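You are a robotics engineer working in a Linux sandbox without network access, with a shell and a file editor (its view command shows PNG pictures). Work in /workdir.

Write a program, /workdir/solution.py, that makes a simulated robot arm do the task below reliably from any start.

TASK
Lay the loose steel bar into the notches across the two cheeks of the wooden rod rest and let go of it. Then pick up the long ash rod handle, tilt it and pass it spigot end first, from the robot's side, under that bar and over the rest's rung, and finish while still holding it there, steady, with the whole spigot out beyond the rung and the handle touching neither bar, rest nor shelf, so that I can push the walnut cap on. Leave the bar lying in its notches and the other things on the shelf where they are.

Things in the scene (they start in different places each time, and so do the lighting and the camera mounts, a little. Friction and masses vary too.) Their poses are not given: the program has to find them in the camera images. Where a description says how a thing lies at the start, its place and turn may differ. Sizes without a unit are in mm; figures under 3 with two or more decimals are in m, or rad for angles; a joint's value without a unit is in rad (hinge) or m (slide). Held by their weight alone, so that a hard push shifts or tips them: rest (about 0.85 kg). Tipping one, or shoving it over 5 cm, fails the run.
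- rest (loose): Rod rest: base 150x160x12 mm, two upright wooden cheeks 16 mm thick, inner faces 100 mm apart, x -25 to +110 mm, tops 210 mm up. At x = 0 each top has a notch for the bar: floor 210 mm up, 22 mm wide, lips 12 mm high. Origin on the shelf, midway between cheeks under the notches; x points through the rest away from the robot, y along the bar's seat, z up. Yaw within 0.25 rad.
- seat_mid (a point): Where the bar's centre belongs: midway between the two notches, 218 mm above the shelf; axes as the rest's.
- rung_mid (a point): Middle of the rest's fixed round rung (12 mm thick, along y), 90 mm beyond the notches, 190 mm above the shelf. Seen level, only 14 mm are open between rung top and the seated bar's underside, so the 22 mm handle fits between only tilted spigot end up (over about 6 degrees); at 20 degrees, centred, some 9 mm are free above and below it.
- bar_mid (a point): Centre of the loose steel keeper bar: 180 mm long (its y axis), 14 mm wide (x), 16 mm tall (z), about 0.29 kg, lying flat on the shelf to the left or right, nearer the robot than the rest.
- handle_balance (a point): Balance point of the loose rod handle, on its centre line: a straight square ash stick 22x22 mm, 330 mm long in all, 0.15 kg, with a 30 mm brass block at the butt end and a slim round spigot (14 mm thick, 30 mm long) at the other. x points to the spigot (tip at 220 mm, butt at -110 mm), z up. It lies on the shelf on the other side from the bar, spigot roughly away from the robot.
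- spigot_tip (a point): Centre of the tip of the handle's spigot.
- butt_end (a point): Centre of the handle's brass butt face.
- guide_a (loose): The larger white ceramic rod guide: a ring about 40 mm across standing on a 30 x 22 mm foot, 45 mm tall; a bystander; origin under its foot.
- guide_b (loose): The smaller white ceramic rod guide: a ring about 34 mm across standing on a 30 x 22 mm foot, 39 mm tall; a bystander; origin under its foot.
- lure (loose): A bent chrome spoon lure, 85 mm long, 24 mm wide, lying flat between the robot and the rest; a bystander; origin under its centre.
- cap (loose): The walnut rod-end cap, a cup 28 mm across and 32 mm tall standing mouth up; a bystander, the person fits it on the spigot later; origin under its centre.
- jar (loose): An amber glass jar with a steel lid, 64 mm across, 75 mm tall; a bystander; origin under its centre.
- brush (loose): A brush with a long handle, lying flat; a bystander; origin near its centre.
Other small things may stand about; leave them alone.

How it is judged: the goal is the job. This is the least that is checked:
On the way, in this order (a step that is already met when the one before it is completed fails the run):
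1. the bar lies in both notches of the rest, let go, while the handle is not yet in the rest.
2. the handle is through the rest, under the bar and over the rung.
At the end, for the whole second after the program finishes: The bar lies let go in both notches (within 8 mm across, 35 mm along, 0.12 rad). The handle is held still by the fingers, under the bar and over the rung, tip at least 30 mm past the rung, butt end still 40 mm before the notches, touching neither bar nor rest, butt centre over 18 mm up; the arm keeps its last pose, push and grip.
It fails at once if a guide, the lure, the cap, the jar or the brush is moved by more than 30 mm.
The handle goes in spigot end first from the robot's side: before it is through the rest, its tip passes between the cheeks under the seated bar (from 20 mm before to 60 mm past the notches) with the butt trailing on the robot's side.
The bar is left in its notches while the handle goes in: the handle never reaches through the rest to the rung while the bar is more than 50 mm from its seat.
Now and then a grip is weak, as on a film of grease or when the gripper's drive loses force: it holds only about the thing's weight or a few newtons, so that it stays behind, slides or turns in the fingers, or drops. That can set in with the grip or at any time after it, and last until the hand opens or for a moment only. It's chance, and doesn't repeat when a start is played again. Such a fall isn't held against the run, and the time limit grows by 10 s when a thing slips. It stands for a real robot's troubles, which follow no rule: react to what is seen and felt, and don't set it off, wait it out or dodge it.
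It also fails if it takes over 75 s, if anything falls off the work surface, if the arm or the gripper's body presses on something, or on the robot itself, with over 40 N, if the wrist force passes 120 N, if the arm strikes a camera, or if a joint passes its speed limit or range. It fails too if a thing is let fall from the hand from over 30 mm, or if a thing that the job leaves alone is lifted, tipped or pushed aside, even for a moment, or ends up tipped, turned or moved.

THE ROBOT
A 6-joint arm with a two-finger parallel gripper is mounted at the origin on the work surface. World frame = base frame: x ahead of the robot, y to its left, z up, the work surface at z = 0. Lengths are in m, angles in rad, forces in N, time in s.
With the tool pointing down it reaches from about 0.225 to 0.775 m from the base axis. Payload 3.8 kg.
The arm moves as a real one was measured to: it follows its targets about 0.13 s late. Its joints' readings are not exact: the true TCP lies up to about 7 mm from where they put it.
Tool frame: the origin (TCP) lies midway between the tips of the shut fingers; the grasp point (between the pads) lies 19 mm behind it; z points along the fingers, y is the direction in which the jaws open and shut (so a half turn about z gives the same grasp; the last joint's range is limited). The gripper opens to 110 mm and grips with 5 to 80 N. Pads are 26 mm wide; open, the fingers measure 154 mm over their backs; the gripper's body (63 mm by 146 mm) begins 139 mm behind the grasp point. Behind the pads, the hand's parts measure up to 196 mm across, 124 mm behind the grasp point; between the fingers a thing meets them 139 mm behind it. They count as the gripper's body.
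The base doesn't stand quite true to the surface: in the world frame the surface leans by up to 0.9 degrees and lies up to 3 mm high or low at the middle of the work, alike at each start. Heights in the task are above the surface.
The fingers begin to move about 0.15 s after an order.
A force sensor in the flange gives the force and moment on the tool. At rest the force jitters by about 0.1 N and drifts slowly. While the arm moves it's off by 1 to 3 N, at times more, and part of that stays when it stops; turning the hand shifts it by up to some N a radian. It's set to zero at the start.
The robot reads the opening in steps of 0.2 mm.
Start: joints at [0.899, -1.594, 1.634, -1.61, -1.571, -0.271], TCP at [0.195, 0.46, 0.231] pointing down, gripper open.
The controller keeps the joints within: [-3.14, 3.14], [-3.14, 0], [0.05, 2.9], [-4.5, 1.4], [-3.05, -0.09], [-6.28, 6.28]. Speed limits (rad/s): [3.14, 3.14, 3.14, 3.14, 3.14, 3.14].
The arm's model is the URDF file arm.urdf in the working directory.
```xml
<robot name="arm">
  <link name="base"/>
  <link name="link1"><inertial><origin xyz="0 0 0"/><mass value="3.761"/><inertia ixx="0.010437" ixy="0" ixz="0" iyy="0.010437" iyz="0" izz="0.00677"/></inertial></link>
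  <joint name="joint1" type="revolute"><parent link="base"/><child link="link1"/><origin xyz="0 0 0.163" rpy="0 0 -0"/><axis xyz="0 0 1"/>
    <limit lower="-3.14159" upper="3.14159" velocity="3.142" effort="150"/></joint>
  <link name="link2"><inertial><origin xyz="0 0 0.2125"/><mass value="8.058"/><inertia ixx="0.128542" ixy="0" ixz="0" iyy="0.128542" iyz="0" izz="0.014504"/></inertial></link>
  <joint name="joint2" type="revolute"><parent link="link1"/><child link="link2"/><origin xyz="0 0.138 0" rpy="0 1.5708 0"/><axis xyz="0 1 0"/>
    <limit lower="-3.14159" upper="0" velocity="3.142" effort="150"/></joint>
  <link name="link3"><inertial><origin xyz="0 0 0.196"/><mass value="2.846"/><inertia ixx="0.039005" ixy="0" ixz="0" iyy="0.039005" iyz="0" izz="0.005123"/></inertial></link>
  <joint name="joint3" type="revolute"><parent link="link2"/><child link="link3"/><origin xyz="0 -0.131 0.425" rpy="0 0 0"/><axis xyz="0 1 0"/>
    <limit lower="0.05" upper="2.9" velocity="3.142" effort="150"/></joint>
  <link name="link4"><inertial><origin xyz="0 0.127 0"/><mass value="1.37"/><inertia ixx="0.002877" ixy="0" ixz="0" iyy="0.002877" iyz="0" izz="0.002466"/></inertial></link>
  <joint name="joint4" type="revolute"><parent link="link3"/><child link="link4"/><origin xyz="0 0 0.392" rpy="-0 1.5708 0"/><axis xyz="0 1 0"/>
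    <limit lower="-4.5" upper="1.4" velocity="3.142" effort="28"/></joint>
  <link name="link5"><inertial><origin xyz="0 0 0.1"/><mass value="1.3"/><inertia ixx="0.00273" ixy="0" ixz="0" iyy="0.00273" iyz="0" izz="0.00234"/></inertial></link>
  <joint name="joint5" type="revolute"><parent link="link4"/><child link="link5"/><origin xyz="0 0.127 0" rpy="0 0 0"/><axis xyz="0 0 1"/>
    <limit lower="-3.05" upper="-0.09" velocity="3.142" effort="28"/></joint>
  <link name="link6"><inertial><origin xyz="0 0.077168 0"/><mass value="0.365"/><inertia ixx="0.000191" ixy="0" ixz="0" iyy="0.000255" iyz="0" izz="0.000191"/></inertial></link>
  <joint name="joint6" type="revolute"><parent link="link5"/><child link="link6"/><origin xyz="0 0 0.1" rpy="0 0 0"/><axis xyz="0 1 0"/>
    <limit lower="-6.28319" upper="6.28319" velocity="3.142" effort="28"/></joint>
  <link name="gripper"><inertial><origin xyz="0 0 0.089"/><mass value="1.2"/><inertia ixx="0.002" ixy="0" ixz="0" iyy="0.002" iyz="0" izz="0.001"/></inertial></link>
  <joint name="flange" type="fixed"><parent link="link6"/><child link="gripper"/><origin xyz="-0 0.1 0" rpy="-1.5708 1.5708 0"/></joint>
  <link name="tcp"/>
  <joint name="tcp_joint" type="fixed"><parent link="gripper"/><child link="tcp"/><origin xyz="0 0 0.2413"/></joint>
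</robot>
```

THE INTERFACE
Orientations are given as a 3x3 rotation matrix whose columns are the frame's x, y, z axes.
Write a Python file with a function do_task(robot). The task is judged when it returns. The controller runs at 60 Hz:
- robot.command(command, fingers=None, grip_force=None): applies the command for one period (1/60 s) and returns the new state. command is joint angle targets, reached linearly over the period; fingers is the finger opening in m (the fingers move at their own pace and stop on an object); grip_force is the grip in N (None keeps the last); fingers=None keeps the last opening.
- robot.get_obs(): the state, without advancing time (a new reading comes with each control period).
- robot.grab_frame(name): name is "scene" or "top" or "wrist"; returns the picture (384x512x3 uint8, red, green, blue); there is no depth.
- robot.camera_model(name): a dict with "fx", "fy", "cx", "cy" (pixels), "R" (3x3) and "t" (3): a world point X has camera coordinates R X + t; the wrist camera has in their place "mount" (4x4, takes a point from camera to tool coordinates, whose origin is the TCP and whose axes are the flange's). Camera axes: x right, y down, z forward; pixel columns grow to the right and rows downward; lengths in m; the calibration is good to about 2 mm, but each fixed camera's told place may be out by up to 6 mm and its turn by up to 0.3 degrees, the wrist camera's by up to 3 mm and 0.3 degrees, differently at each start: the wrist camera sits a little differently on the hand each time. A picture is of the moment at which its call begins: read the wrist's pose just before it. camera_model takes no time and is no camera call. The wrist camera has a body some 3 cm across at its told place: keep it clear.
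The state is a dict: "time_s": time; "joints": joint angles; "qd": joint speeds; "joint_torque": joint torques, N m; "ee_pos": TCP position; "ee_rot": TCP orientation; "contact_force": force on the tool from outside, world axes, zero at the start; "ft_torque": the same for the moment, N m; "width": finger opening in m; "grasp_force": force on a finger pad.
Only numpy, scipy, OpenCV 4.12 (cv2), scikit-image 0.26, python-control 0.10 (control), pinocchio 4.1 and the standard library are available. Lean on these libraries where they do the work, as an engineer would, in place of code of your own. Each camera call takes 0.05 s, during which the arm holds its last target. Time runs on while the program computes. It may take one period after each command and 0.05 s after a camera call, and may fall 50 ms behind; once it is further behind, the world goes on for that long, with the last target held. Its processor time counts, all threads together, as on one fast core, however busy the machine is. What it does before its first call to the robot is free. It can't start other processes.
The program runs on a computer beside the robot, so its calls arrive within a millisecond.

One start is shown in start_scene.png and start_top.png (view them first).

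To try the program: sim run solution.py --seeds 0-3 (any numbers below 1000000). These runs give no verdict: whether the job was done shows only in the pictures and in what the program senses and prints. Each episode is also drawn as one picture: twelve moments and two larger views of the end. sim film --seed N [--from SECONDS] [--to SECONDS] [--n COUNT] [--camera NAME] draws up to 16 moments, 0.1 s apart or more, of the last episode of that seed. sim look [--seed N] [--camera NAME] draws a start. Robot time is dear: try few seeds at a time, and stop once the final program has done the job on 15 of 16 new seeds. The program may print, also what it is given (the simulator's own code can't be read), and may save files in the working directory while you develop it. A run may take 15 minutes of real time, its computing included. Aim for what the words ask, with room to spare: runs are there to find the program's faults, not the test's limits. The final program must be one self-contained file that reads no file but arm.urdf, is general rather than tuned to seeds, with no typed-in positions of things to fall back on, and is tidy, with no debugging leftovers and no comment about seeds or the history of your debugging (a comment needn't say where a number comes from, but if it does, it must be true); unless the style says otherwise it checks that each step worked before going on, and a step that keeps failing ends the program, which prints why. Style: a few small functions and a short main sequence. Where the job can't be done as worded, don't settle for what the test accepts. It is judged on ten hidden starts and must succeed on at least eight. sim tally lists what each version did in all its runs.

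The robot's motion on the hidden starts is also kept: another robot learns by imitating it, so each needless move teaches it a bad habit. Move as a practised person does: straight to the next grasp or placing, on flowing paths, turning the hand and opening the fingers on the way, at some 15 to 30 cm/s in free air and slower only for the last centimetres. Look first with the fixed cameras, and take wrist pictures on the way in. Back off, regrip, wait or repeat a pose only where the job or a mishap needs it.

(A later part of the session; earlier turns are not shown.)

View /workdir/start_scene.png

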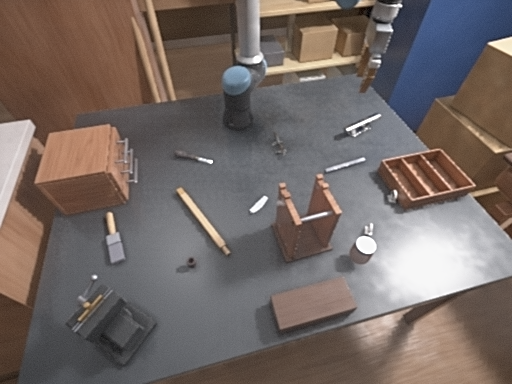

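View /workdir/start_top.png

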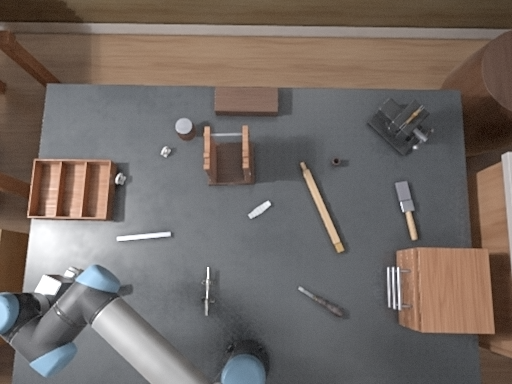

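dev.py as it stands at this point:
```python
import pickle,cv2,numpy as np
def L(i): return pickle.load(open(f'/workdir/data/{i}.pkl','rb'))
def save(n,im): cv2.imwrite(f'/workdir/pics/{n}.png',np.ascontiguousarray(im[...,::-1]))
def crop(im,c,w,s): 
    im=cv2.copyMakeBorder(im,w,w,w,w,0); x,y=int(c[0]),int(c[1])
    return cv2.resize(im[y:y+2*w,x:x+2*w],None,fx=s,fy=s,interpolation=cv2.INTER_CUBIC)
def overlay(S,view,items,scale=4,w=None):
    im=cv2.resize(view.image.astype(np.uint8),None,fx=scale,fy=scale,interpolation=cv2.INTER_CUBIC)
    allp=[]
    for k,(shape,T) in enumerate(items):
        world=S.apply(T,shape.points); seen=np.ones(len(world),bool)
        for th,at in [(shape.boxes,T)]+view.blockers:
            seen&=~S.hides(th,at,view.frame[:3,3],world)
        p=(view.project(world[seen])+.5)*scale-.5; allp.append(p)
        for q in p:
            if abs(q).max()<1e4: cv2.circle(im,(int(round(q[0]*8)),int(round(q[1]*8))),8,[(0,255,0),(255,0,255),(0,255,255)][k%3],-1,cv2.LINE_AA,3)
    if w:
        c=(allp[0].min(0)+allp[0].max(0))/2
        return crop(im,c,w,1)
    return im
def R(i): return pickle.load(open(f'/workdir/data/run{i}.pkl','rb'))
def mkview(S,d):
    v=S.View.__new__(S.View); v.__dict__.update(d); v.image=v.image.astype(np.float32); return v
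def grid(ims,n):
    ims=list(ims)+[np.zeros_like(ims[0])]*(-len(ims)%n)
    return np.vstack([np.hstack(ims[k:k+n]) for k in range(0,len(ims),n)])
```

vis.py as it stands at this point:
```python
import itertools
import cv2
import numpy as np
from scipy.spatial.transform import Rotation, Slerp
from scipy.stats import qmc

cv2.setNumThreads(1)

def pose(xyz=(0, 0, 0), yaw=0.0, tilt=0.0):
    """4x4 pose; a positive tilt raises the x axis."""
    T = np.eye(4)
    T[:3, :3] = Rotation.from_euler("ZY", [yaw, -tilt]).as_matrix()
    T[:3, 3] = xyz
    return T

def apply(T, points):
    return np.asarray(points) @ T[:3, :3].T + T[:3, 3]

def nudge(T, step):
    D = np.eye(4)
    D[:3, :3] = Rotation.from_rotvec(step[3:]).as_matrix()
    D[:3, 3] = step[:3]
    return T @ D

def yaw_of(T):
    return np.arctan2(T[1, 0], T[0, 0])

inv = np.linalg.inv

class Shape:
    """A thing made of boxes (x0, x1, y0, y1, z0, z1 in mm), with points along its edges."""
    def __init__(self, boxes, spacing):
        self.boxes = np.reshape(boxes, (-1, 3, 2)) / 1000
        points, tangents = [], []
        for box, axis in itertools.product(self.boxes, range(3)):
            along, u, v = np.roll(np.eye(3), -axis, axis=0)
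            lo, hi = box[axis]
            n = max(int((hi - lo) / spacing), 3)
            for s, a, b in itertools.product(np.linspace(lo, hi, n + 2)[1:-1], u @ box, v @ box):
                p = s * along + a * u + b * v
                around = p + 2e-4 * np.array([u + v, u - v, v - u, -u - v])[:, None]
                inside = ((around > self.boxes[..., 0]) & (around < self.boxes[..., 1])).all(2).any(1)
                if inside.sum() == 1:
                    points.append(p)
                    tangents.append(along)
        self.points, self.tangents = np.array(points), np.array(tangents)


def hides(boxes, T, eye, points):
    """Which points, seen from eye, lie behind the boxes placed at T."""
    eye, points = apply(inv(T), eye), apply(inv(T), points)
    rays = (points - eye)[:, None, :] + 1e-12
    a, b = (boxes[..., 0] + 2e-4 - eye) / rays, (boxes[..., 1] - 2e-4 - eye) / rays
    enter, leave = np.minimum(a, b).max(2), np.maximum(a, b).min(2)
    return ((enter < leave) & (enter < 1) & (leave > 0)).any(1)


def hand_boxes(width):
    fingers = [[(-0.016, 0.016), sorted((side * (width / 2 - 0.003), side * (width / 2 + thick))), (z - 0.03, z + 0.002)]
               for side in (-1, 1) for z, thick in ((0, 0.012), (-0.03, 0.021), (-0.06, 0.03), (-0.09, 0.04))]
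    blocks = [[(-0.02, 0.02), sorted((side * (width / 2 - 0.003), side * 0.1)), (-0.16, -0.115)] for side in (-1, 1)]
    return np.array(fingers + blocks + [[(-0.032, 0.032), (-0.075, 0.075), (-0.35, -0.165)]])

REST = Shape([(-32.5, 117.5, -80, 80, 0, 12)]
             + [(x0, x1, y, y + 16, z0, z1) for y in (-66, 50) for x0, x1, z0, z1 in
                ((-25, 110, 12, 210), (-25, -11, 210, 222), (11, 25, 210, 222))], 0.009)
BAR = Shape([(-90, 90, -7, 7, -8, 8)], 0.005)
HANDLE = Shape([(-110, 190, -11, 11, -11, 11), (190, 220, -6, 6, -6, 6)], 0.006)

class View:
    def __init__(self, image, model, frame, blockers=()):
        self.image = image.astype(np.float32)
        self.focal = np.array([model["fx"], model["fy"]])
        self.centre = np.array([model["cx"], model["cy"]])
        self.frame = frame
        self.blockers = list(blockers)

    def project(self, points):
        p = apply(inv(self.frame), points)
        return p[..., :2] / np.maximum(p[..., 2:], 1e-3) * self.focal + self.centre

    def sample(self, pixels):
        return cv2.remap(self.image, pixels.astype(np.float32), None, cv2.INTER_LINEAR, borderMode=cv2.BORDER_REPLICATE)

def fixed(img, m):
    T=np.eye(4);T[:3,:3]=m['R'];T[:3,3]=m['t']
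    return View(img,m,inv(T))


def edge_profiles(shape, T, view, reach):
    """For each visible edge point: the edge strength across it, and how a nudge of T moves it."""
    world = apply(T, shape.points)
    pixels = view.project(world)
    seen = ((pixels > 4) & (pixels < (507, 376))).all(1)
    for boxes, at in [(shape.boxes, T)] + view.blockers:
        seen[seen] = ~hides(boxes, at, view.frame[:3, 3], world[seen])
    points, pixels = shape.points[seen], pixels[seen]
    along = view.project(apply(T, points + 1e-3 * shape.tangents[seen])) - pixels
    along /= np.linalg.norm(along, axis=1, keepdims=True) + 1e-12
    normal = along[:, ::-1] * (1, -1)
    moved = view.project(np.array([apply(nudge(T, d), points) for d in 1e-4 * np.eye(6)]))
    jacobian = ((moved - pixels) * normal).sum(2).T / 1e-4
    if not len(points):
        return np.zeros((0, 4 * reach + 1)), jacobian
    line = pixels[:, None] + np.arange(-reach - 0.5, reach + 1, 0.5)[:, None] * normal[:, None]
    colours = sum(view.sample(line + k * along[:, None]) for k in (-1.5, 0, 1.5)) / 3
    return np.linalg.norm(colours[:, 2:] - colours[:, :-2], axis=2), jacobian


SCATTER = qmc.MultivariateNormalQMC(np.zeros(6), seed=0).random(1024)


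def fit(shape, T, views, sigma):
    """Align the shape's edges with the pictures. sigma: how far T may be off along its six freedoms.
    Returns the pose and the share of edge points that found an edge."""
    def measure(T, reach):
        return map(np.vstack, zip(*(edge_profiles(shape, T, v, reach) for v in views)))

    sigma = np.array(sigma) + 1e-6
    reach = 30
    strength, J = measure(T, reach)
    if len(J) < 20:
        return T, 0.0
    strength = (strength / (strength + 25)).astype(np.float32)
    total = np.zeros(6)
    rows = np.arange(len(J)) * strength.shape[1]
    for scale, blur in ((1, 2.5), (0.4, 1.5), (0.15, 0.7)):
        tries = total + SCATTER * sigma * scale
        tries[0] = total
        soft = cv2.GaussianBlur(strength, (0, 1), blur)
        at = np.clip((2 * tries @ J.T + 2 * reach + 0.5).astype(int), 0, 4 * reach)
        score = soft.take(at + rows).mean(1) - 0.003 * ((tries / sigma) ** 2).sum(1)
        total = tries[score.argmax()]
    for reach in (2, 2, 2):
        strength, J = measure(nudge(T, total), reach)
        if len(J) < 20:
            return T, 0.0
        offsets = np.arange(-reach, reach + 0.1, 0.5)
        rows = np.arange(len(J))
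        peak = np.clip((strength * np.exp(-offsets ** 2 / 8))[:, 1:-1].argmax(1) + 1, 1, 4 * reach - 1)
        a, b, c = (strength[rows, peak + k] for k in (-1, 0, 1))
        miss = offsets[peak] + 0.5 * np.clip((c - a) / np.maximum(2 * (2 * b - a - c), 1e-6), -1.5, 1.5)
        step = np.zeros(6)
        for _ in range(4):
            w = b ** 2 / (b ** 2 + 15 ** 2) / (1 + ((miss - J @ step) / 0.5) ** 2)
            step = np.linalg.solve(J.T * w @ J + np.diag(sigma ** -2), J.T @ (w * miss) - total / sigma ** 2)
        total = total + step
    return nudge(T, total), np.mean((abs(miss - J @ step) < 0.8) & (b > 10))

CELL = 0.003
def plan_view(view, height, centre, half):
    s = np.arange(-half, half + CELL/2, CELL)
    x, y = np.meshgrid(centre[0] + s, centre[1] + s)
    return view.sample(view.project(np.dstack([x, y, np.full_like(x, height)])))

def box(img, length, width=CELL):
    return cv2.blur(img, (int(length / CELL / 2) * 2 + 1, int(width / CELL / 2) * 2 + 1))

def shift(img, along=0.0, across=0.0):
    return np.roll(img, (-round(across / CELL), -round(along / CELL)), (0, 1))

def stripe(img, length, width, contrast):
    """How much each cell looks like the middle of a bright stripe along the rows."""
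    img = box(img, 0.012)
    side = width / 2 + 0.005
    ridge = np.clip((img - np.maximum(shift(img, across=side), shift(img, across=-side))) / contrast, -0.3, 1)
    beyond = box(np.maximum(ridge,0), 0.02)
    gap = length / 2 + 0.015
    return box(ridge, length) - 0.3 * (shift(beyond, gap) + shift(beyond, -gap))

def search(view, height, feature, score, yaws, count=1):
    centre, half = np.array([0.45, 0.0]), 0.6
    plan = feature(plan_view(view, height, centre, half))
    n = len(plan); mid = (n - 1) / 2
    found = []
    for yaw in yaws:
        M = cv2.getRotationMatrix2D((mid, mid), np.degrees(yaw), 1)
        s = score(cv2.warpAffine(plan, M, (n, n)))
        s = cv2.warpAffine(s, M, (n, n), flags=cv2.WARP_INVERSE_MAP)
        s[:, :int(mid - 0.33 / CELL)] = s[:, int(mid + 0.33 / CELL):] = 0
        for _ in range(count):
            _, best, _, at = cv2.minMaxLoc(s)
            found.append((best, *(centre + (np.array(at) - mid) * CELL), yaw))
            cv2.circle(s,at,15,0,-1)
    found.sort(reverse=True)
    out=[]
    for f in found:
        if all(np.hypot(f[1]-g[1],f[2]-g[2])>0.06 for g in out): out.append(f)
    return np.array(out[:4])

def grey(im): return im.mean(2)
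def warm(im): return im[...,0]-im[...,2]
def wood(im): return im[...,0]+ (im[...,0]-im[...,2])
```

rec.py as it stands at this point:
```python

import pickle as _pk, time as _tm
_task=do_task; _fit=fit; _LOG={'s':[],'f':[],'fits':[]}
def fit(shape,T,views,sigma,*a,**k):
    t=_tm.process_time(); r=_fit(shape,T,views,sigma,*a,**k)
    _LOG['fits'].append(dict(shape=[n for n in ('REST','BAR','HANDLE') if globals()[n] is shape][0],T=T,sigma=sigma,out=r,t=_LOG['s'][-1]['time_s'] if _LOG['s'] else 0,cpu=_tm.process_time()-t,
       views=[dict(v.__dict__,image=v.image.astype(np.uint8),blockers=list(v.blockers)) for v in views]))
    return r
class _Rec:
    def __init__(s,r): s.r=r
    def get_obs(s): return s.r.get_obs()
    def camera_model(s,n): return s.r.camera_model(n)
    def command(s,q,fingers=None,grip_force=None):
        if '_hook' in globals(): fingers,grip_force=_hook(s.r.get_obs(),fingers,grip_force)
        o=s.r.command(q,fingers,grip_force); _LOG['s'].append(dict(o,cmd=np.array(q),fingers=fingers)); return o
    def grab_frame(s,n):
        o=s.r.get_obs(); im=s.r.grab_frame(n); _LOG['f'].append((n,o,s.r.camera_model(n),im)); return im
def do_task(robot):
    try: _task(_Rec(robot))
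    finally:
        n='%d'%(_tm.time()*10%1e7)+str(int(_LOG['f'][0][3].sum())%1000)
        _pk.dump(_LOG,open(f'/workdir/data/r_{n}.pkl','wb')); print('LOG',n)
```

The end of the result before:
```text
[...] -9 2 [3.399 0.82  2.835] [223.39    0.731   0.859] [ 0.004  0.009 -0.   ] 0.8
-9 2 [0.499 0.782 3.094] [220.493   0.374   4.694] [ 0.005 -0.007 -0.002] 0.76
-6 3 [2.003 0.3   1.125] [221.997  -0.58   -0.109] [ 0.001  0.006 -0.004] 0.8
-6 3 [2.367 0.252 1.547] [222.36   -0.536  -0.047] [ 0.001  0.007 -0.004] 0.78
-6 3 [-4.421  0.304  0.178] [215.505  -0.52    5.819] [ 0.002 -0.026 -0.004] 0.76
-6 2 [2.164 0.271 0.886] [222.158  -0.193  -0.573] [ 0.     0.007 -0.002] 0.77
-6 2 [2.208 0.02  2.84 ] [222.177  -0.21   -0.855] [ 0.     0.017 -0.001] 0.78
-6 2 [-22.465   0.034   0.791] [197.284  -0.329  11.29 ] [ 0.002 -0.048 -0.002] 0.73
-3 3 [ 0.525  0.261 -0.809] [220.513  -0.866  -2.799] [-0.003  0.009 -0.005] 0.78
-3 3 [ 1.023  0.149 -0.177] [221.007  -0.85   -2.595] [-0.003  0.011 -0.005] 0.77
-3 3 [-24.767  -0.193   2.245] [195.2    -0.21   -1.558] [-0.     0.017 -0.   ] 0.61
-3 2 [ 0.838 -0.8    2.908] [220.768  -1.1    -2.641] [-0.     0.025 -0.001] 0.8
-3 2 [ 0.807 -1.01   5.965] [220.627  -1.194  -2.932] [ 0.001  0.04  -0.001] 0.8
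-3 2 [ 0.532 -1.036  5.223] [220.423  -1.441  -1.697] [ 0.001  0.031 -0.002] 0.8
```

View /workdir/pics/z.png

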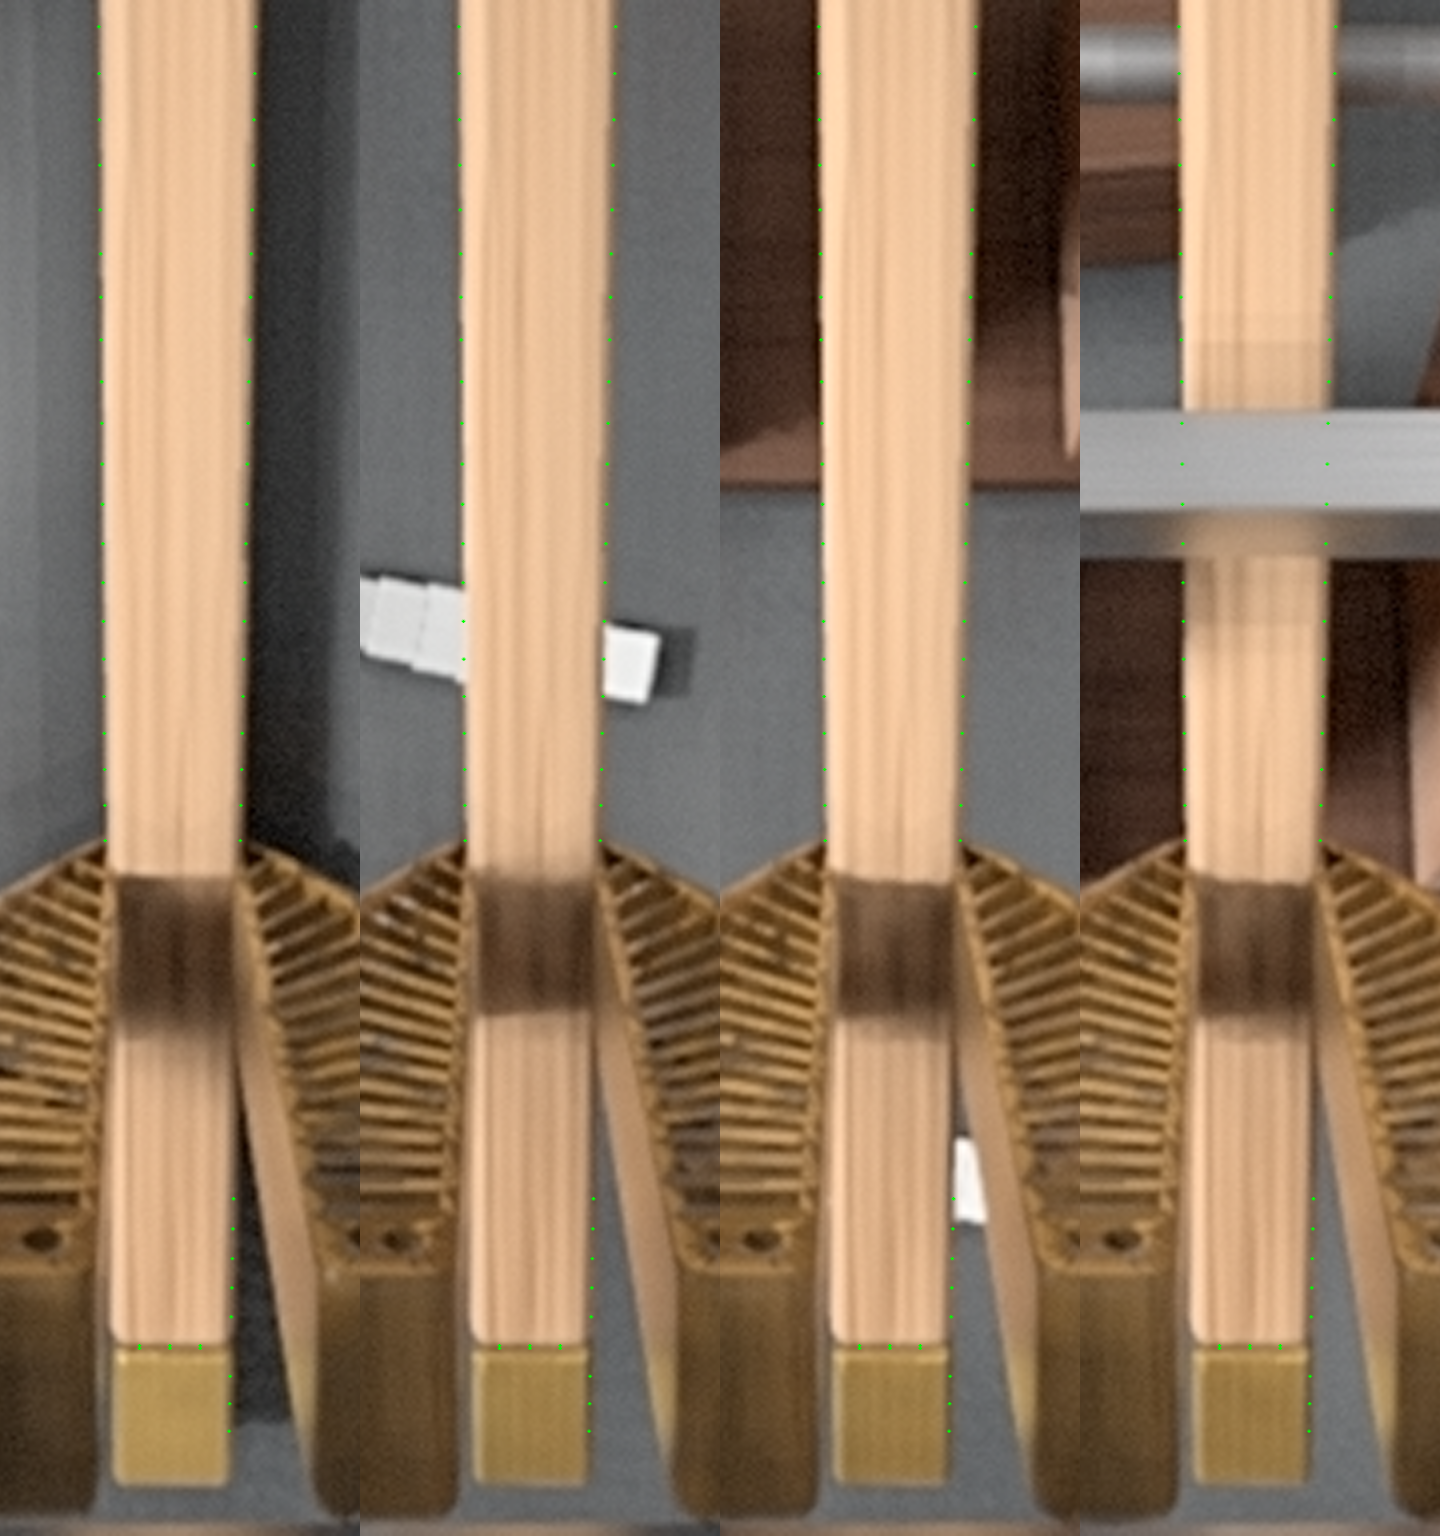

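```bash
cd /workdir; cat > solution.py <<'E'
"""Lay the steel bar in the rod rest, then thread the ash handle under it and over the rung.

The top camera finds the things roughly; box models fitted to the edges in pictures taken on the
way give the exact poses. Poses are 4x4 matrices, lengths are in m unless a comment says mm.
"""
import itertools
from collections import deque

import cv2
import numpy as np
import pinocchio as pin
from numpy.linalg import inv, norm
from scipy.interpolate import BPoly
from scipy.stats import qmc

cv2.setNumThreads(1)

DT = 1 / 60
FAST, STEADY, SLOW, CREEP = 0.27, 0.14, 0.07, 0.015  # m/s
TURN_RATE = 1.3  # rad/s
GRIP_FORCE = 50
TIP_CLEARANCE = 0.004  # between the fingertips and the shelf at a grasp
TRIES = 4
CELL = 0.003  # grid of the coarse search
WORK_CENTRE, WORK_HALF = np.array([0.47, 0.0]), np.array([0.33, 0.55])


class Mishap(Exception):
    """A step went wrong and can be tried again."""


class Failure(Exception):
    """The job can't be finished."""


# ---------------------------------------------------------------- geometry

def pose(xyz=(0, 0, 0), yaw=0.0, tilt=0.0, roll=0.0):
    """A positive tilt raises the x axis."""
    return pin.SE3(pin.rpy.rpyToMatrix(roll, -tilt, yaw), np.array(xyz, float)).homogeneous


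def apply(T, points):
    return np.asarray(points) @ T[:3, :3].T + T[:3, 3]


def nudge(T, step):
    """T moved by a shift and a rotation vector in its own axes."""
    return T @ pin.SE3(pin.exp3(step[3:]), step[:3]).homogeneous


def raised(T, height):
    return pose((0, 0, height)) @ T


def backed(tool, distance):
    return tool @ pose((0, 0, -distance))


def inside(boxes, points):
    points = points[:, None]
    return ((points > boxes[..., 0]) & (points < boxes[..., 1])).all(2).any(1)


def hidden(boxes, T, eye, points):
    """Which points, seen from eye, lie behind the boxes placed at T."""
    eye, points = apply(inv(T), eye), apply(inv(T), points)
    rays = (points - eye)[:, None] + 1e-12
    a, b = (boxes[..., 0] + 2e-4 - eye) / rays, (boxes[..., 1] - 2e-4 - eye) / rays
    enter, leave = np.minimum(a, b).max(2), np.maximum(a, b).min(2)
    return ((enter < leave) & (enter < 1) & (leave > 0)).any(1)


def hand_boxes(width):
    """The tapered fingers, their carriages and the gripper's body, in the tool frame."""
    parts = [(0.016, 0.012 + 0.009 * k, -0.03 * (k + 1), 0.002 - 0.03 * k) for k in range(4)]
    parts.append((0.02, 0.05, -0.17, -0.115))
    jaws = [[(-half, half), sorted((side * (width / 2 - 0.002), side * (width / 2 + thick))), (z0, z1)]
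            for side in (-1, 1) for half, thick, z0, z1 in parts]
    return np.array(jaws + [[(-0.032, 0.032), (-0.075, 0.075), (-0.35, -0.171)]])


class Shape:
    """Boxes (x0, x1, y0, y1, z0, z1 in mm) with points along their outer edges."""

    def __init__(self, boxes, spacing, least):
        self.boxes = np.reshape(boxes, (-1, 3, 2)) / 1000
        edge_points = []
        for box, axis in itertools.product(self.boxes, range(3)):
            along, u, v = np.roll(np.eye(3), -axis, axis=0)
            around = 2e-4 * np.array([u + v, u - v, v - u, -u - v])
            count = max(int(np.ptp(box[axis]) / spacing), least)
            for s, a, b in itertools.product(np.linspace(*box[axis], count + 2)[1:-1], u @ box, v @ box):
                point = s * along + a * u + b * v
                if inside(self.boxes, point + around).sum() == 1:
                    edge_points.append((point, along))
        self.points, self.tangents = np.swapaxes(edge_points, 0, 1)


REST = Shape([(-30, 120, -80, 80, 0, 12)]
             + [(x0, x1, y, y + 16, z0, z1) for y in (-66, 50)
                for x0, x1, z0, z1 in ((-25, 110, 12, 210), (-25, -11, 210, 222), (11, 25, 210, 222))], 0.010, 3)
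# The bar's length is its x axis here.
BAR = Shape([(-90, 90, -7, 7, -8, 8)], 0.006, 8)
BAR_ON_SIDE = Shape([(-90, 90, -8, 8, -7, 7)], 0.006, 8)
HANDLE = Shape([(-110, -80.3, -11, 11, -11, 11), (-79.7, 190, -11, 11, -11, 11), (190, 220, -6, 6, -6, 6)], 0.008, 7)
TIP, SHOULDER, BUTT = (0.22, 0, 0), (0.19, 0, 0), (-0.11, 0, 0)
NOTCH_HEIGHT = 0.21
RUNG, RUNG_RADIUS = np.array([0.09, 0, 0.19]), 0.006
CAMERA_BOX = [(-0.11, -0.03), (-0.03, 0.03), (-0.26, -0.195)]  # in the tool frame


def by_tip(x, z, tilt, y=0.0):
    """The handle's pose in the rest's frame, given its tip and its tilt in degrees."""
    return pose((x, y, z), tilt=np.radians(tilt)) @ inv(pose(TIP))


# The handle's way into the rest: swing round to the entry, then tilt up while passing through.
SWING, ENTRY = by_tip(-0.12, 0.165, 12), by_tip(-0.04, 0.17, 16)
UNDER, OVER, THROUGH = by_tip(0.03, 0.185, 24), by_tip(0.128, 0.2445, 28), by_tip(0.15, 0.256, 28)


# ---------------------------------------------------------------- vision

class View:
    """A picture, with the camera's pose and the boxes that may stand in the line of sight."""

    def __init__(self, image, model, frame, tool, width):
        self.image = image.astype(np.float32)
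        self.focal, self.centre = np.array([model["fx"], model["fy"]]), np.array([model["cx"], model["cy"]])
        self.frame, self.tool = frame, tool
        self.blockers = [(hand_boxes(width), tool)]

    def behind(self, *things):
        self.blockers += [(thing.shape.boxes, thing.pose) for thing in things]
        return self

    def carried_to(self, tool):
        """Move the view along with the hand, so that pictures of a held thing can be combined."""
        move = tool @ inv(self.tool)
        self.frame, self.tool = move @ self.frame, tool
        self.blockers = [(boxes, move @ T) for boxes, T in self.blockers]
        return self

    def project(self, points):
        p = apply(inv(self.frame), points)
        return p[..., :2] / np.maximum(p[..., 2:], 1e-3) * self.focal + self.centre

    def sample(self, pixels):
        return cv2.remap(self.image, pixels.astype(np.float32), None, cv2.INTER_LINEAR,
                         borderMode=cv2.BORDER_REPLICATE)


def edge_profiles(shape, T, view, reach):
    """Per visible edge point: the edge strength in half-pixel steps across it, and its shift per nudge of T."""
    world = apply(T, shape.points)
    pixels = view.project(world)
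    seen = ((pixels > 4) & (pixels < np.subtract(view.image.shape[1::-1], 7))).all(1)
    for boxes, at in [(shape.boxes, T)] + view.blockers:
        seen[seen] = ~hidden(boxes, at, view.frame[:3, 3], world[seen])
    if not seen.any():
        return np.zeros((0, 4 * reach + 1)), np.zeros((0, 6))
    points, pixels = shape.points[seen], pixels[seen]
    along = view.project(apply(T, points + 1e-3 * shape.tangents[seen])) - pixels
    along /= norm(along, axis=1, keepdims=True) + 1e-12
    across = along[:, ::-1] * (1, -1)
    moved = view.project(np.array([apply(nudge(T, step), points) for step in 1e-4 * np.eye(6)]))
    line = pixels[:, None] + np.arange(-reach - 0.5, reach + 1, 0.5)[:, None] * across[:, None]
    colours = sum(view.sample(line + k * along[:, None]) for k in (-1.5, 0, 1.5)) / 3
    return norm(colours[:, 2:] - colours[:, :-2], axis=2), ((moved - pixels) * across).sum(2).T / 1e-4


SCATTER = qmc.MultivariateNormalQMC(np.zeros(6), rng=1).random(512)


def best_guess(strength, J, sigma):
    """The nudge that puts most points on edges, from ever narrower clouds of trials."""
    strength = (strength / (strength + 25)).astype(np.float32)
    count, size = strength.shape
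    best = np.zeros(6)
    for spread, blur in ((1, 3), (0.5, 2), (1, 1.5), (0.2, 0.8)):
        steps = np.vstack([SCATTER * spread, np.kron(np.linspace(-3, 3, 41)[:, None], np.eye(6)[0])])
        trials = best + steps * sigma
        at = np.clip((2 * trials @ J.T + size / 2).astype(int), 0, size - 1)
        score = cv2.GaussianBlur(strength, (0, 1), blur).take(at + size * np.arange(count)).mean(1)
        best = trials[np.argmax(score - 0.003 * ((trials / sigma) ** 2).sum(1))]
    return best


def polish(strength, J, sigma, so_far):
    """One robust least-squares step onto the nearest edges, and the share of points that lie on one."""
    offsets = (np.arange(strength.shape[1]) - strength.shape[1] // 2) / 2
    peak = (strength * np.exp(-offsets ** 2 / 8))[:, 1:-1].argmax(1) + 1
    a, b, c = (strength[np.arange(len(J)), peak + k] for k in (-1, 0, 1))
    miss = offsets[peak] + np.clip((c - a) / np.maximum(4 * (2 * b - a - c), 1e-6), -0.75, 0.75)
    step = np.zeros(6)
    for _ in range(4):
        weight = b ** 2 / (b ** 2 + 15 ** 2) / (1 + ((miss - J @ step) / 0.5) ** 2)
        step = np.linalg.solve(J.T * weight @ J + np.diag(sigma ** -2), J.T @ (weight * miss) - so_far / sigma ** 2)
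    return step, np.sum((abs(miss - J @ step) < 0.8) & (b > 10)) / max(len(J), 50)


def fit(shape, T, views, sigma):
    """Lay the shape's edges on those in the views. Returns its pose and a quality from 0 to 1.

    sigma is how far T may be off: along its x, y, z in mm, and about them in mrad.
    """
    def profiles(step, reach):
        return [np.vstack(part) for part in zip(*(edge_profiles(shape, nudge(T, step), v, reach) for v in views))]

    sigma = np.array(sigma) / 1000
    strength, J = profiles(np.zeros(6), 30)
    if not len(J):
        return T, 0.0
    total = best_guess(strength, J, sigma)
    for _ in range(3):
        step, quality = polish(*profiles(total, 2), sigma, total)
        total = total + step
    return nudge(T, total), quality


def shifted(plan, along=0.0, across=0.0):
    return np.roll(plan, (-round(across / CELL), -round(along / CELL)), (0, 1))


def stripe(plan, length, width):
    """How much each cell looks like the middle of a bright stripe of this size that runs along the rows."""
    def mean(values, over):
        return cv2.blur(values, (int(over / CELL / 2) * 2 + 1, 1))

    plan, side, end = mean(plan, 0.012), width / 2 + 0.005, length / 2 + 0.015
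    ridge = np.clip(plan - np.maximum(shifted(plan, across=side), shifted(plan, across=-side)), -0.3, 1)
    beyond = mean(np.maximum(ridge, 0), 0.02)
    return mean(ridge, length) - 0.3 * (shifted(beyond, end) + shifted(beyond, -end))


def search(view, height, tint, score, yaws, count):
    """The best (score, pose) places in a plan of the picture at this height, weighted by colour."""
    mid = int(0.62 / CELL)
    size = (2 * mid + 1,) * 2
    ground = WORK_CENTRE + CELL * (np.indices(size).T - mid)
    plan = view.sample(view.project(np.dstack([ground, np.full(size, height)]))) @ np.float32(tint)
    found = []
    for yaw in yaws:
        turn = cv2.getRotationMatrix2D((mid, mid), np.degrees(yaw), 1)
        scores = score(cv2.warpAffine(plan, turn, size))
        for _ in range(count + 2):
            _, value, _, cell = cv2.minMaxLoc(scores)
            cv2.circle(scores, cell, 15, 0, -1)
            offset = CELL * turn[:, :2].T @ np.subtract(cell, mid)
            if (abs(offset) < WORK_HALF).all():
                found.append((value, pose((*(WORK_CENTRE + offset), height), yaw)))
    distinct = []
    for value, T in sorted(found, key=lambda f: -f[0]):
        if len(distinct) < count and all(norm((T - U)[:3, 3]) > 0.06 for _, U in distinct):
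            distinct.append((value, T))
    return distinct


# ---------------------------------------------------------------- the things

class Rest:
    name, shape = "rest", REST

    def __init__(self, top, scene):
        """Find the two cheek tops from above, and note where each fixed camera sees the notches."""
        def cheeks(plan):
            tops = stripe(plan, 0.135, 0.016)
            return (shifted(tops, 0.0425, 0.058) + shifted(tops, 0.0425, -0.058)) / 2

        found = search(top, NOTCH_HEIGHT, (0.05, 0, -0.025), cheeks, np.arange(-0.32, 0.33, 0.04), 2)
        fits = [fit(REST, raised(T, -NOTCH_HEIGHT), [top], (6, 6, 1, 8, 8, 70)) for _, T in found]
        self.pose, quality = max(fits, key=lambda f: f[1], default=(None, 0))
        if quality < 0.45:
            raise Failure("the rest is not to be seen")
        from_scene, _ = fit(REST, self.pose, [scene], (8, 8, 5, 6, 6, 15))
        self.notches_seen = {"top": self.notches(self.pose), "scene": self.notches(from_scene)}

    @staticmethod
    def notches(T):
        return apply(T, (0, 0, NOTCH_HEIGHT))

    def align(self, name, view):
        """Shift a fixed camera so that it sees the rest where the wrist camera found it."""
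        if name in self.notches_seen:
            view.frame = pose(self.notches(self.pose) - self.notches_seen[name]) @ view.frame
        return view.behind(self)


class Stick:
    """The bar or the handle: where it is, and the tool's pose in its frame when it is held."""
    pose = home = grip = None

    @property
    def width(self):
        return np.ptp(self.shape.boxes[0, 1])

    @property
    def half_height(self):
        return self.shape.boxes[0, 2, 1]

    def lying(self, view, level, tint, yaws):
        """Rated guesses of where it lies flat on a surface at this level."""
        ends = self.shape.boxes[:, 0]
        found = search(view, level + 2 * self.half_height, tint,
                       lambda plan: stripe(plan, np.ptp(ends), self.width), yaws, 4)
        return [(value, T @ pose((-(ends.min() + ends.max()) / 2, 0, -self.half_height)))
                for value, T in found if value > 0.6]

    def locate(self, guesses, views, sigma, shapes=None):
        """Adopt the best fitting guess if it is convincing."""
        fits = [(rating * quality, T, shape) for rating, guess in guesses for shape in shapes or [self.shape]
                for T, quality in [fit(shape, guess, views, sigma)]]
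        merit, T, shape = max(fits, key=lambda f: f[0], default=(0, None, None))
        if merit > self.least_merit:
            self.pose, self.shape = T, shape
        return merit > self.least_merit


class Bar(Stick):
    name, shape, shapes, least_merit = "bar", BAR, [BAR, BAR_ON_SIDE], 0.7
    tints = [(0.017, 0.017, 0.017), (-0.017, -0.017, -0.017)]  # it mirrors the light, or the dark
    yaws = np.arange(-np.pi, 0, 0.05)

    def grips(self):
        """The camera goes on the robot's left if there is room."""
        turns = (0, np.pi) if self.pose[1, 0] < 0 else (np.pi, 0)
        return [pose((0, 0, TIP_CLEARANCE - self.half_height), turn, roll=np.pi) for turn in turns]

    def seat(self, rest):
        yaw = np.copysign(np.pi / 2, (inv(rest.pose) @ self.pose)[1, 0])
        return rest.pose @ pose((0, 0, NOTCH_HEIGHT + self.half_height), yaw)

    def seated(self, rest):
        error = inv(self.seat(rest)) @ self.pose
        return (abs(apply(error, [(-0.058, 0, 0), (0.058, 0, 0)])[:, 1:]) < 0.005).all() and abs(error[0, 3]) < 0.02


class Handle(Stick):
    name, shape, shapes, least_merit = "handle", HANDLE, [HANDLE], 0.5
    tints = [(0.033, 0, -0.033)]
    yaws = np.arange(-1.2, 1.2, 0.04)

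    def grips(self):
        """At the balance point if there is room, else nearer the butt; the camera on the spigot's side."""
        return [pose((x, 0, TIP_CLEARANCE - self.half_height), np.pi, roll=np.pi) for x in (0, -0.03, -0.06)]

    def threaded(self, rest):
        """The spigot is out beyond the rung, and there is room to the bar, the rung and the cheeks."""
        local = inv(rest.pose) @ self.pose
        tip, shoulder = apply(local, [TIP, SHOULDER])
        bar_edge, rung = apply(inv(local), [(0.007, 0, NOTCH_HEIGHT), RUNG])
        room = min(bar_edge[2], -rung[2] - RUNG_RADIUS, 0.05 - abs(tip[1])) - self.half_height
        return room > 0.004 and shoulder[0] > RUNG[0] + 0.015


def find(thing, views, level=0.0):
    """Search the first view for the thing lying flat, and confirm it in all of them."""
    return any(thing.locate(thing.lying(views[0], level, tint, thing.yaws), views, (6, 3, 2, 5, 10, 20))
               for tint in thing.tints)


# ---------------------------------------------------------------- the arm

class Arm:
    """Follows queued paths through a smoothing window, so that one move flows into the next."""

    def __init__(self, robot):
        self.robot = robot
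        self.model = pin.buildModelFromUrdf("arm.urdf")
        self.data, self.tcp = self.model.createData(), self.model.getFrameId("tcp")
        self.window = np.hanning(24)[1:-1]
        self.state = robot.get_obs()
        self.forces = deque([np.zeros(3)], 20)
        self.opening = self.load = None
        self.halt()
        self.start = self.aim

    def tool(self):
        return pin.SE3(np.array(self.state["ee_rot"]), np.array(self.state["ee_pos"])).homogeneous

    def halt(self):
        """Stay where the arm is now."""
        self.queue, self.aim = deque(), self.tool()
        self.recent = deque([np.array(self.state["joints"])] * len(self.window), len(self.window))

    def coast(self):
        """Drop the rest of the path, so that the arm slows down smoothly."""
        self.queue.clear()
        self.aim = self.forward(self.recent[-1]).homogeneous

    def forward(self, q):
        pin.framesForwardKinematics(self.model, self.data, q)
        return self.data.oMf[self.tcp].copy()

    def solve(self, T, q):
        for _ in range(2):
            miss = pin.log6(self.forward(q).actInv(pin.SE3(T))).vector
            J = pin.computeFrameJacobian(self.model, self.data, q, self.tcp)
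            q = q + np.linalg.solve(J.T @ J + 1e-5 * np.eye(6), J.T @ miss)
        if norm(miss) > 0.005 or (q < self.model.lowerPositionLimit).any() or (q > self.model.upperPositionLimit).any():
            raise Failure(f"the arm can't reach {T[:3, 3].round(3)}")
        return q

    def tick(self, steps=1):
        """One control period, in which the path advances by this many steps."""
        for _ in range(steps):
            self.recent.append(self.solve(self.queue.popleft(), self.recent[-1]) if self.queue else self.recent[-1])
        self.state = self.robot.command(np.average(self.recent, 0, self.window), self.opening, GRIP_FORCE)
        self.forces.append(self.state["contact_force"])
        if self.load and self.state["width"] < self.load.width / 2:
            lost, self.load = self.load, None
            self.coast()
            raise Mishap(f"the {lost.name} slipped out of the fingers")

    def wait(self, seconds, until=lambda: False):
        for _ in range(round(seconds / DT)):
            if until():
                return
            self.tick()

    def plan(self, poses, speed):
        """Queue the Bezier curve that leads to the last pose, drawn towards the others."""
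        turn = self.aim[:3, :3]
        knots = [np.r_[T[:3, 3], pin.log3(turn.T @ T[:3, :3])] for T in (self.aim, *poses)]
        curve, u = BPoly(np.array(knots)[:, None], [0, 1]), np.linspace(0, 1, 60)
        steps = np.diff(curve(u), axis=0)
        durations = np.maximum(norm(steps[:, :3], axis=1) / speed, norm(steps[:, 3:], axis=1) / TURN_RATE)
        t = np.r_[0, np.cumsum(durations + 1e-6)]
        for p in curve(np.interp(np.linspace(0, t[-1], max(round(t[-1] / DT), 1) + 1)[1:], t, u)):
            self.queue.append(pin.SE3(turn @ pin.exp3(p[3:]), p[:3]).homogeneous)
        self.aim = poses[-1]

    def go(self, *poses, speed=FAST, looks=()):
        """Move, taking the named cameras' pictures over the last stretch."""
        self.plan(poses, speed)
        while len(self.queue) > 5 * len(looks):
            self.tick()
        return [self.look(name) for name in looks]

    def feel(self, *poses, speed, limit):
        """Move, but stop and return True on meeting a force of limit."""
        self.plan(poses, speed)
        while self.queue:
            self.tick()
            forces = np.array(self.forces)
            if norm(forces[-2:].mean(0) - np.median(forces[:-4], 0)) > limit:
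                self.halt()
                return True
        return False

    def look(self, name):
        """Take a picture; the steps before and after it make up for the time it holds the arm."""
        self.tick(2)
        self.state, model = self.robot.get_obs(), self.robot.camera_model(name)
        if name == "wrist":
            frame = self.tool() @ model["mount"]
        else:
            frame = pin.SE3(np.array(model["R"]), np.array(model["t"])).inverse().homogeneous
        view = View(self.robot.grab_frame(name), model, frame, self.tool(), self.state["width"])
        self.tick(3)
        return view

    def grasp(self, thing):
        self.wait(0.25)
        self.opening = 0.0
        self.wait(0.6, lambda: self.state["grasp_force"] > 0.8 * GRIP_FORCE)
        self.wait(0.05)
        if not -0.005 < self.state["width"] - thing.width < 0.004:
            raise Mishap(f"the fingers did not close on the {thing.name}")
        self.load = thing

    def release(self):
        self.load, self.opening = None, 0.05
        self.wait(0.6, lambda: self.state["width"] > 0.028)


# ---------------------------------------------------------------- the job

CAMERAS = ("scene", "top", "wrist")


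def survey(arm):
    top, scene = arm.look("top"), arm.look("scene")
    rest, bar, handle = Rest(top, scene), Bar(), Handle()
    rest.align("scene", scene)
    for thing in (bar, handle):
        if not (find(thing, [top]) or find(thing, [scene])):
            raise Failure(f"the {thing.name} is not to be seen")
    return rest, bar, handle


def free_grip(rest, thing):
    """The first grip that keeps the hand and its camera clear of the rest."""
    hand = np.vstack([hand_boxes(0.05), [CAMERA_BOX]]) + (-0.003, 0.003)
    for grip in thing.grips():
        ways_in = [inv(backed(thing.pose @ grip, d)) @ rest.pose for d in np.arange(0, 0.2, 0.02)]
        if not inside(hand, np.vstack([apply(T, REST.points[::2]) for T in ways_in])).any():
            return grip
    raise Failure(f"the {thing.name} lies too close to the rest to be grasped")


def pick(arm, rest, thing):
    """Swoop down on the thing, correcting by two wrist pictures on the way, and grasp it."""
    thing.grip = free_grip(rest, thing)

    def above(distance):
        return backed(thing.pose @ thing.grip, distance)

    arm.opening, views = 0.075, []
    overhead = raised(above(0.13), max(arm.aim[2, 3] - above(0.13)[2, 3], 0))
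    for path, speed, sigma in (((overhead, above(0.13)), FAST, (7, 7, 7, 12, 15, 20)),
                               ((above(0.03),), 0.2, (3, 3, 4, 10, 10, 10))):
        views += [view.behind(rest) for view in arm.go(*path, speed=speed, looks=["wrist"])]
        if not thing.locate([(1, thing.pose)], views, sigma):
            raise Mishap(f"the {thing.name} is not where it was seen")
    if thing.home is None:
        thing.home = thing.pose
    arm.opening = thing.width + 0.024
    arm.go(above(0.018), speed=0.1)
    if arm.feel(above(0), speed=SLOW, limit=10):
        raise Mishap(f"the fingers met something on the way to the {thing.name}")
    arm.grasp(thing)


def seat_bar(arm, rest, bar):
    """Carry the bar over the notches, lower it until it touches, let go and check that it lies there."""
    def over_seat(height):
        return raised(bar.seat(rest) @ bar.grip, height)

    def sight(view, sigma):
        held, quality = fit(bar.shape, view.tool @ inv(bar.grip), [view], (5, 2, 3, 5, 40, 5))
        if quality < 0.6:
            raise Mishap("the bar has turned in the fingers")
        bar.pose, bar.grip = held, inv(held) @ view.tool
        seen, quality = fit(REST, rest.pose, [view.behind(bar)], sigma)
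        if quality < 0.45:
            raise Mishap("the notches are not where they were seen")
        rest.pose = seen

    headroom = max(over_seat(0.04)[2, 3] - arm.aim[2, 3], 0.04)
    beside_rest = norm((arm.aim - rest.pose)[:2, 3]) < 0.2
    arm.go(raised(arm.aim, headroom if beside_rest else 0.025), speed=STEADY)
    rise = raised(arm.aim, 0.8 * max(over_seat(0.04)[2, 3] - arm.aim[2, 3], 0))
    sight(*arm.go(rise, over_seat(0.1), over_seat(0.05), looks=["wrist"]), (7, 7, 6, 12, 12, 15))
    sight(*arm.go(over_seat(0.025), speed=0.1, looks=["wrist"]), (2, 2, 3, 5, 5, 6))
    if not arm.feel(over_seat(0.004), speed=0.05, limit=5):
        arm.feel(over_seat(-0.008), speed=CREEP, limit=4)
    if arm.tool()[2, 3] > over_seat(0.006)[2, 3]:
        raise Mishap("the bar caught on a lip of the notches")
    arm.release()
    views = arm.go(raised(arm.aim, 0.05), speed=0.18, looks=["wrist"])
    if not (bar.locate([(1, bar.seat(rest))], views, (4, 3, 3, 5, 10, 20)) and bar.seated(rest)):
        raise Mishap("the bar does not lie in the notches")


def sight_handle(views, rest, bar, handle):
    """Measure the handle in the hand with all three cameras, and check that it has not slipped."""
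    tool = views[-1].tool
    views = [rest.align(name, view).behind(bar).carried_to(tool) for name, view in zip(CAMERAS, views)]
    expected = tool @ inv(handle.grip)
    handle.pose, quality = fit(HANDLE, expected, views, (8, 2, 4, 5, 50, 5))
    handle.grip = inv(handle.pose) @ tool
    slip = norm(apply(handle.pose, [TIP, BUTT]) - apply(expected, [TIP, BUTT]), axis=1).max()
    if quality < 0.45 or slip > 0.012:
        raise Mishap("the handle has shifted in the fingers")


def drawn_back(rest, T):
    """The handle at T, lifted and drawn back so that it can swing round in front of the rest."""
    local = inv(rest.pose) @ T
    local[0, 3], local[2, 3] = min(local[0, 3], -0.3), 0.12
    return local


def thread_handle(arm, rest, bar, handle):
    """Swing the handle round in front of the rest, pass it through, and check how it is held there."""
    def holding(*local):
        return [rest.pose @ T @ handle.grip for T in local]

    arm.go(raised(arm.aim, 0.03), speed=STEADY)
    views = arm.go(*holding(drawn_back(rest, handle.pose), SWING, ENTRY), looks=CAMERAS)
    sight_handle(views, rest, bar, handle)
    if arm.feel(*holding(UNDER, OVER), speed=STEADY, limit=6) or arm.feel(*holding(THROUGH), speed=SLOW, limit=6):
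        raise Mishap("the handle met something in the rest")
    arm.wait(0.45)
    views = [arm.look(name) for name in CAMERAS]
    if not (bar.locate([(1, bar.pose)], views[-1:], (3, 3, 3, 5, 10, 10)) and bar.seated(rest)):
        raise Failure("the bar no longer lies in the notches")
    sight_handle(views, rest, bar, handle)
    if not handle.threaded(rest):
        raise Mishap("the handle is not clear of the bar and the rung")


def put_back(arm, rest, thing):
    """Lay the held thing down where it first lay, to grasp it anew."""
    if isinstance(thing, Handle):
        way = [drawn_back(rest, thing.home)]
        tip = apply(inv(rest.pose) @ arm.aim @ inv(thing.grip), TIP)
        out = [UNDER, ENTRY] if tip[0] > 0.04 else [ENTRY]
        arm.go(*[rest.pose @ T @ thing.grip for T in out], speed=STEADY)
        way = [rest.pose @ T @ thing.grip for T in [SWING] + way]
    else:
        arm.go(raised(arm.aim, 0.04), speed=STEADY)
        way = [raised(thing.home @ thing.grip, 0.3)]
    arm.go(*way, raised(thing.home @ thing.grip, 0.05))
    if not arm.feel(raised(thing.home @ thing.grip, 0.006), speed=SLOW, limit=15):
        arm.feel(raised(thing.home @ thing.grip, -0.003), speed=CREEP, limit=8)
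    thing.pose = thing.home


def find_again(arm, rest, thing):
    """Look for the thing from ever further off: where it was last, below the hand, then on the whole shelf."""
    arm.go(backed(arm.aim, 0.08), speed=0.18)
    arm.opening = 0.11
    arm.wait(0.3)
    view = arm.look("wrist").behind(rest)
    if thing.locate([(1, thing.pose)], [view], (8, 6, 3, 10, 15, 50), thing.shapes):
        return
    level = pose((*arm.aim[:2, 3], 0.32), np.arctan2(arm.aim[1, 0], arm.aim[0, 0]), roll=np.pi)
    arm.go(level)
    arm.wait(0.3)
    if find(thing, [arm.look("wrist").behind(rest)]):
        return
    arm.go(raised(arm.start, 0.07))
    arm.wait(0.4)
    top, scene = (rest.align(name, arm.look(name)) for name in ("top", "scene"))
    if not (find(thing, [top]) or find(thing, [scene])):
        raise Failure(f"the {thing.name} can't be found again")


def recover(arm, rest, thing):
    try:
        if arm.load:
            put_back(arm, rest, thing)
    except Mishap as why:
        print(f"Meanwhile {why}.")
    arm.release()
    find_again(arm, rest, thing)


def deliver(arm, rest, thing, place):
    """Pick the thing up and place it; after a mishap, find it and start over."""
    for tries_left in reversed(range(TRIES)):
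        try:
            pick(arm, rest, thing)
            return place()
        except Mishap as why:
            if not tries_left:
                raise Failure(f"{why}, at the last of {TRIES} tries") from why
            print(f"Trying again: {why}.")
        recover(arm, rest, thing)
        if isinstance(thing, Bar) and thing.seated(rest):
            return


def do_task(robot):
    arm = Arm(robot)
    try:
        rest, bar, handle = survey(arm)
        deliver(arm, rest, bar, lambda: seat_bar(arm, rest, bar))
        deliver(arm, rest, handle, lambda: thread_handle(arm, rest, bar, handle))
        print("Done: the bar lies in its notches and the handle is held through the rest.")
    except Failure as why:
        print(f"Stopped: {why}.")
E
sed -i "s/('REST','BAR','HANDLE')/('REST','BAR','BAR_ON_SIDE','HANDLE')/" rec.py
cat > t5.py <<'E'
from dev import *; import solution as S; from solution import *; import time,sys,pickle
np.set_printoptions(precision=3,suppress=True,linewidth=200)
def fx(d,n):
    m=d[n+'_m'];o=d['obs'];T=pin.SE3(o['ee_rot'],o['ee_pos']).homogeneous
    return View(d[n],m,pin.SE3(np.array(m['R']),np.array(m['t'])).inverse().homogeneous,T,.11)
if __name__=='__main__':
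  out={}
  for i in range(int(sys.argv[1]),int(sys.argv[2])):
    d=L(i); top,sc=fx(d,'top'),fx(d,'scene'); t=time.time()
    rest=Rest(top,sc); rest.align('scene',sc); s=f'{i} {rest.pose[:2,3]} {(rest.notches_seen["top"]-rest.notches_seen["scene"])*1000}'
    out[i]=[rest.pose]
    for th in (Bar(),Handle()):
        for v in (top,sc):
            ms=sorted([(round(float(r*fit(th.shape,g,[v],(6,3,2,5,10,20))[1]),2),tuple(g[:2,3].round(2).tolist())) for r,g in th.lying(v,0,th.tints[0],th.yaws)],reverse=True)
            s+=f' | {th.name} {ms[:1]} {[m[0] for m in ms[1:2]]}'
        find(th,[top]); out[i].append(th.pose)
    print(s)
  pickle.dump(out,open('data/poses.pkl','wb'))
E
python3 t5.py 0 16
```

```text
0 [ 0.652 -0.045] [ 0.319  0.065 -1.42 ] | bar [(0.99, (0.44, -0.31))] [0.62] | bar [(0.76, (0.44, -0.31))] [0.65] | handle [(0.66, (0.37, 0.35))] [] | handle [] []
1 [0.636 0.107] [-7.84  5.7   6.6 ] | bar [(0.9, (0.38, 0.33))] [0.46] | bar [(0.6, (0.38, 0.33))] [0.6] | handle [(0.83, (0.41, -0.27))] [] | handle [] []
2 [0.648 0.082] [ 5.508 -1.771  2.67 ] | bar [(1.0, (0.47, -0.31))] [0.65] | bar [(0.8, (0.47, -0.31))] [0.64] | handle [(0.66, (0.42, 0.31))] [] | handle [] []
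3 [ 0.668 -0.034] [-0.942 -6.056  4.617] | bar [(0.93, (0.42, 0.32))] [0.56] | bar [(0.63, (0.52, 0.5))] [0.62] | handle [(0.76, (0.42, -0.29))] [] | handle [(0.38, (0.39, -0.29))] []
4 [0.661 0.059] [ 1.289 -1.745  1.456] | bar [(0.92, (0.42, 0.29))] [0.58] | bar [(0.88, (0.42, 0.29))] [0.58] | handle [(0.79, (0.42, -0.3))] [] | handle [(0.75, (0.42, -0.31))] [0.13]
5 [ 0.659 -0.011] [-2.104 -0.722  1.872] | bar [(0.97, (0.35, -0.3))] [0.59] | bar [(0.72, (0.35, -0.3))] [0.49] | handle [(0.68, (0.44, 0.27))] [] | handle [] []
6 [ 0.691 -0.016] [ 0.549 -0.477  2.529] | bar [(0.98, (0.42, -0.25))] [0.49] | bar [(0.67, (0.42, -0.24))] [0.52] | handle [(0.74, (0.45, 0.26))] [0.27] | handle [] []
7 [ 0.675 -0.06 ] [-0.203 -3.806  0.996] | bar [(0.98, (0.46, -0.28))] [0.58] | bar [(0.77, (0.46, -0.28))] [0.61] | handle [(0.72, (0.43, 0.26))] [] | handle [] []
8 [ 0.636 -0.081] [-8.642 -2.726  2.288] | bar [(1.0, (0.36, 0.23))] [0.62] | bar [(0.76, (0.37, 0.23))] [0.55] | handle [(0.75, (0.45, -0.3))] [] | handle [(0.66, (0.46, -0.3))] []
9 [0.657 0.006] [7.251 0.208 1.946] | bar [(0.98, (0.46, -0.34))] [0.53] | bar [(0.65, (0.45, -0.33))] [0.54] | handle [(0.68, (0.43, 0.27))] [] | handle [(0.55, (0.44, 0.27))] []
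10 [ 0.673 -0.076] [-4.504 -2.279  3.21 ] | bar [(0.99, (0.36, 0.33))] [0.51] | bar [(0.67, (0.18, 0.54))] [0.62] | handle [(0.75, (0.4, -0.3))] [] | handle [(0.67, (0.4, -0.3))] [0.36]
11 [0.647 0.033] [-4.768  4.402  5.644] | bar [(0.96, (0.44, 0.34))] [0.63] | bar [(0.64, (0.52, 0.5))] [0.62] | handle [(0.76, (0.42, -0.3))] [0.24] | handle [(0.64, (0.42, -0.31))] []
12 [0.629 0.122] [-3.018  4.828  8.368] | bar [(0.94, (0.44, 0.35))] [0.66] | bar [(0.8, (0.45, 0.35))] [0.55] | handle [(0.82, (0.4, -0.28))] [] | handle [(0.77, (0.4, -0.28))] [0.09]
13 [ 0.66  -0.008] [9.438 3.519 4.562] | bar [(0.9, (0.43, -0.29))] [0.65] | bar [(0.67, (0.19, 0.54))] [0.51] | handle [(0.67, (0.4, 0.35))] [] | handle [] []
14 [ 0.64  -0.013] [2.812 0.14  3.706] | bar [(0.92, (0.39, 0.35))] [0.62] | bar [(0.81, (0.39, 0.35))] [0.58] | handle [(0.76, (0.46, -0.28))] [] | handle [(0.78, (0.46, -0.28))] []
15 [0.617 0.029] [-0.821 -0.615  4.333] | bar [(0.94, (0.46, -0.29))] [0.7] | bar [(0.66, (0.46, -0.29))] [0.57] | handle [(0.63, (0.42, 0.28))] [] | handle [(0.17, (0.43, 0.03))] []
```

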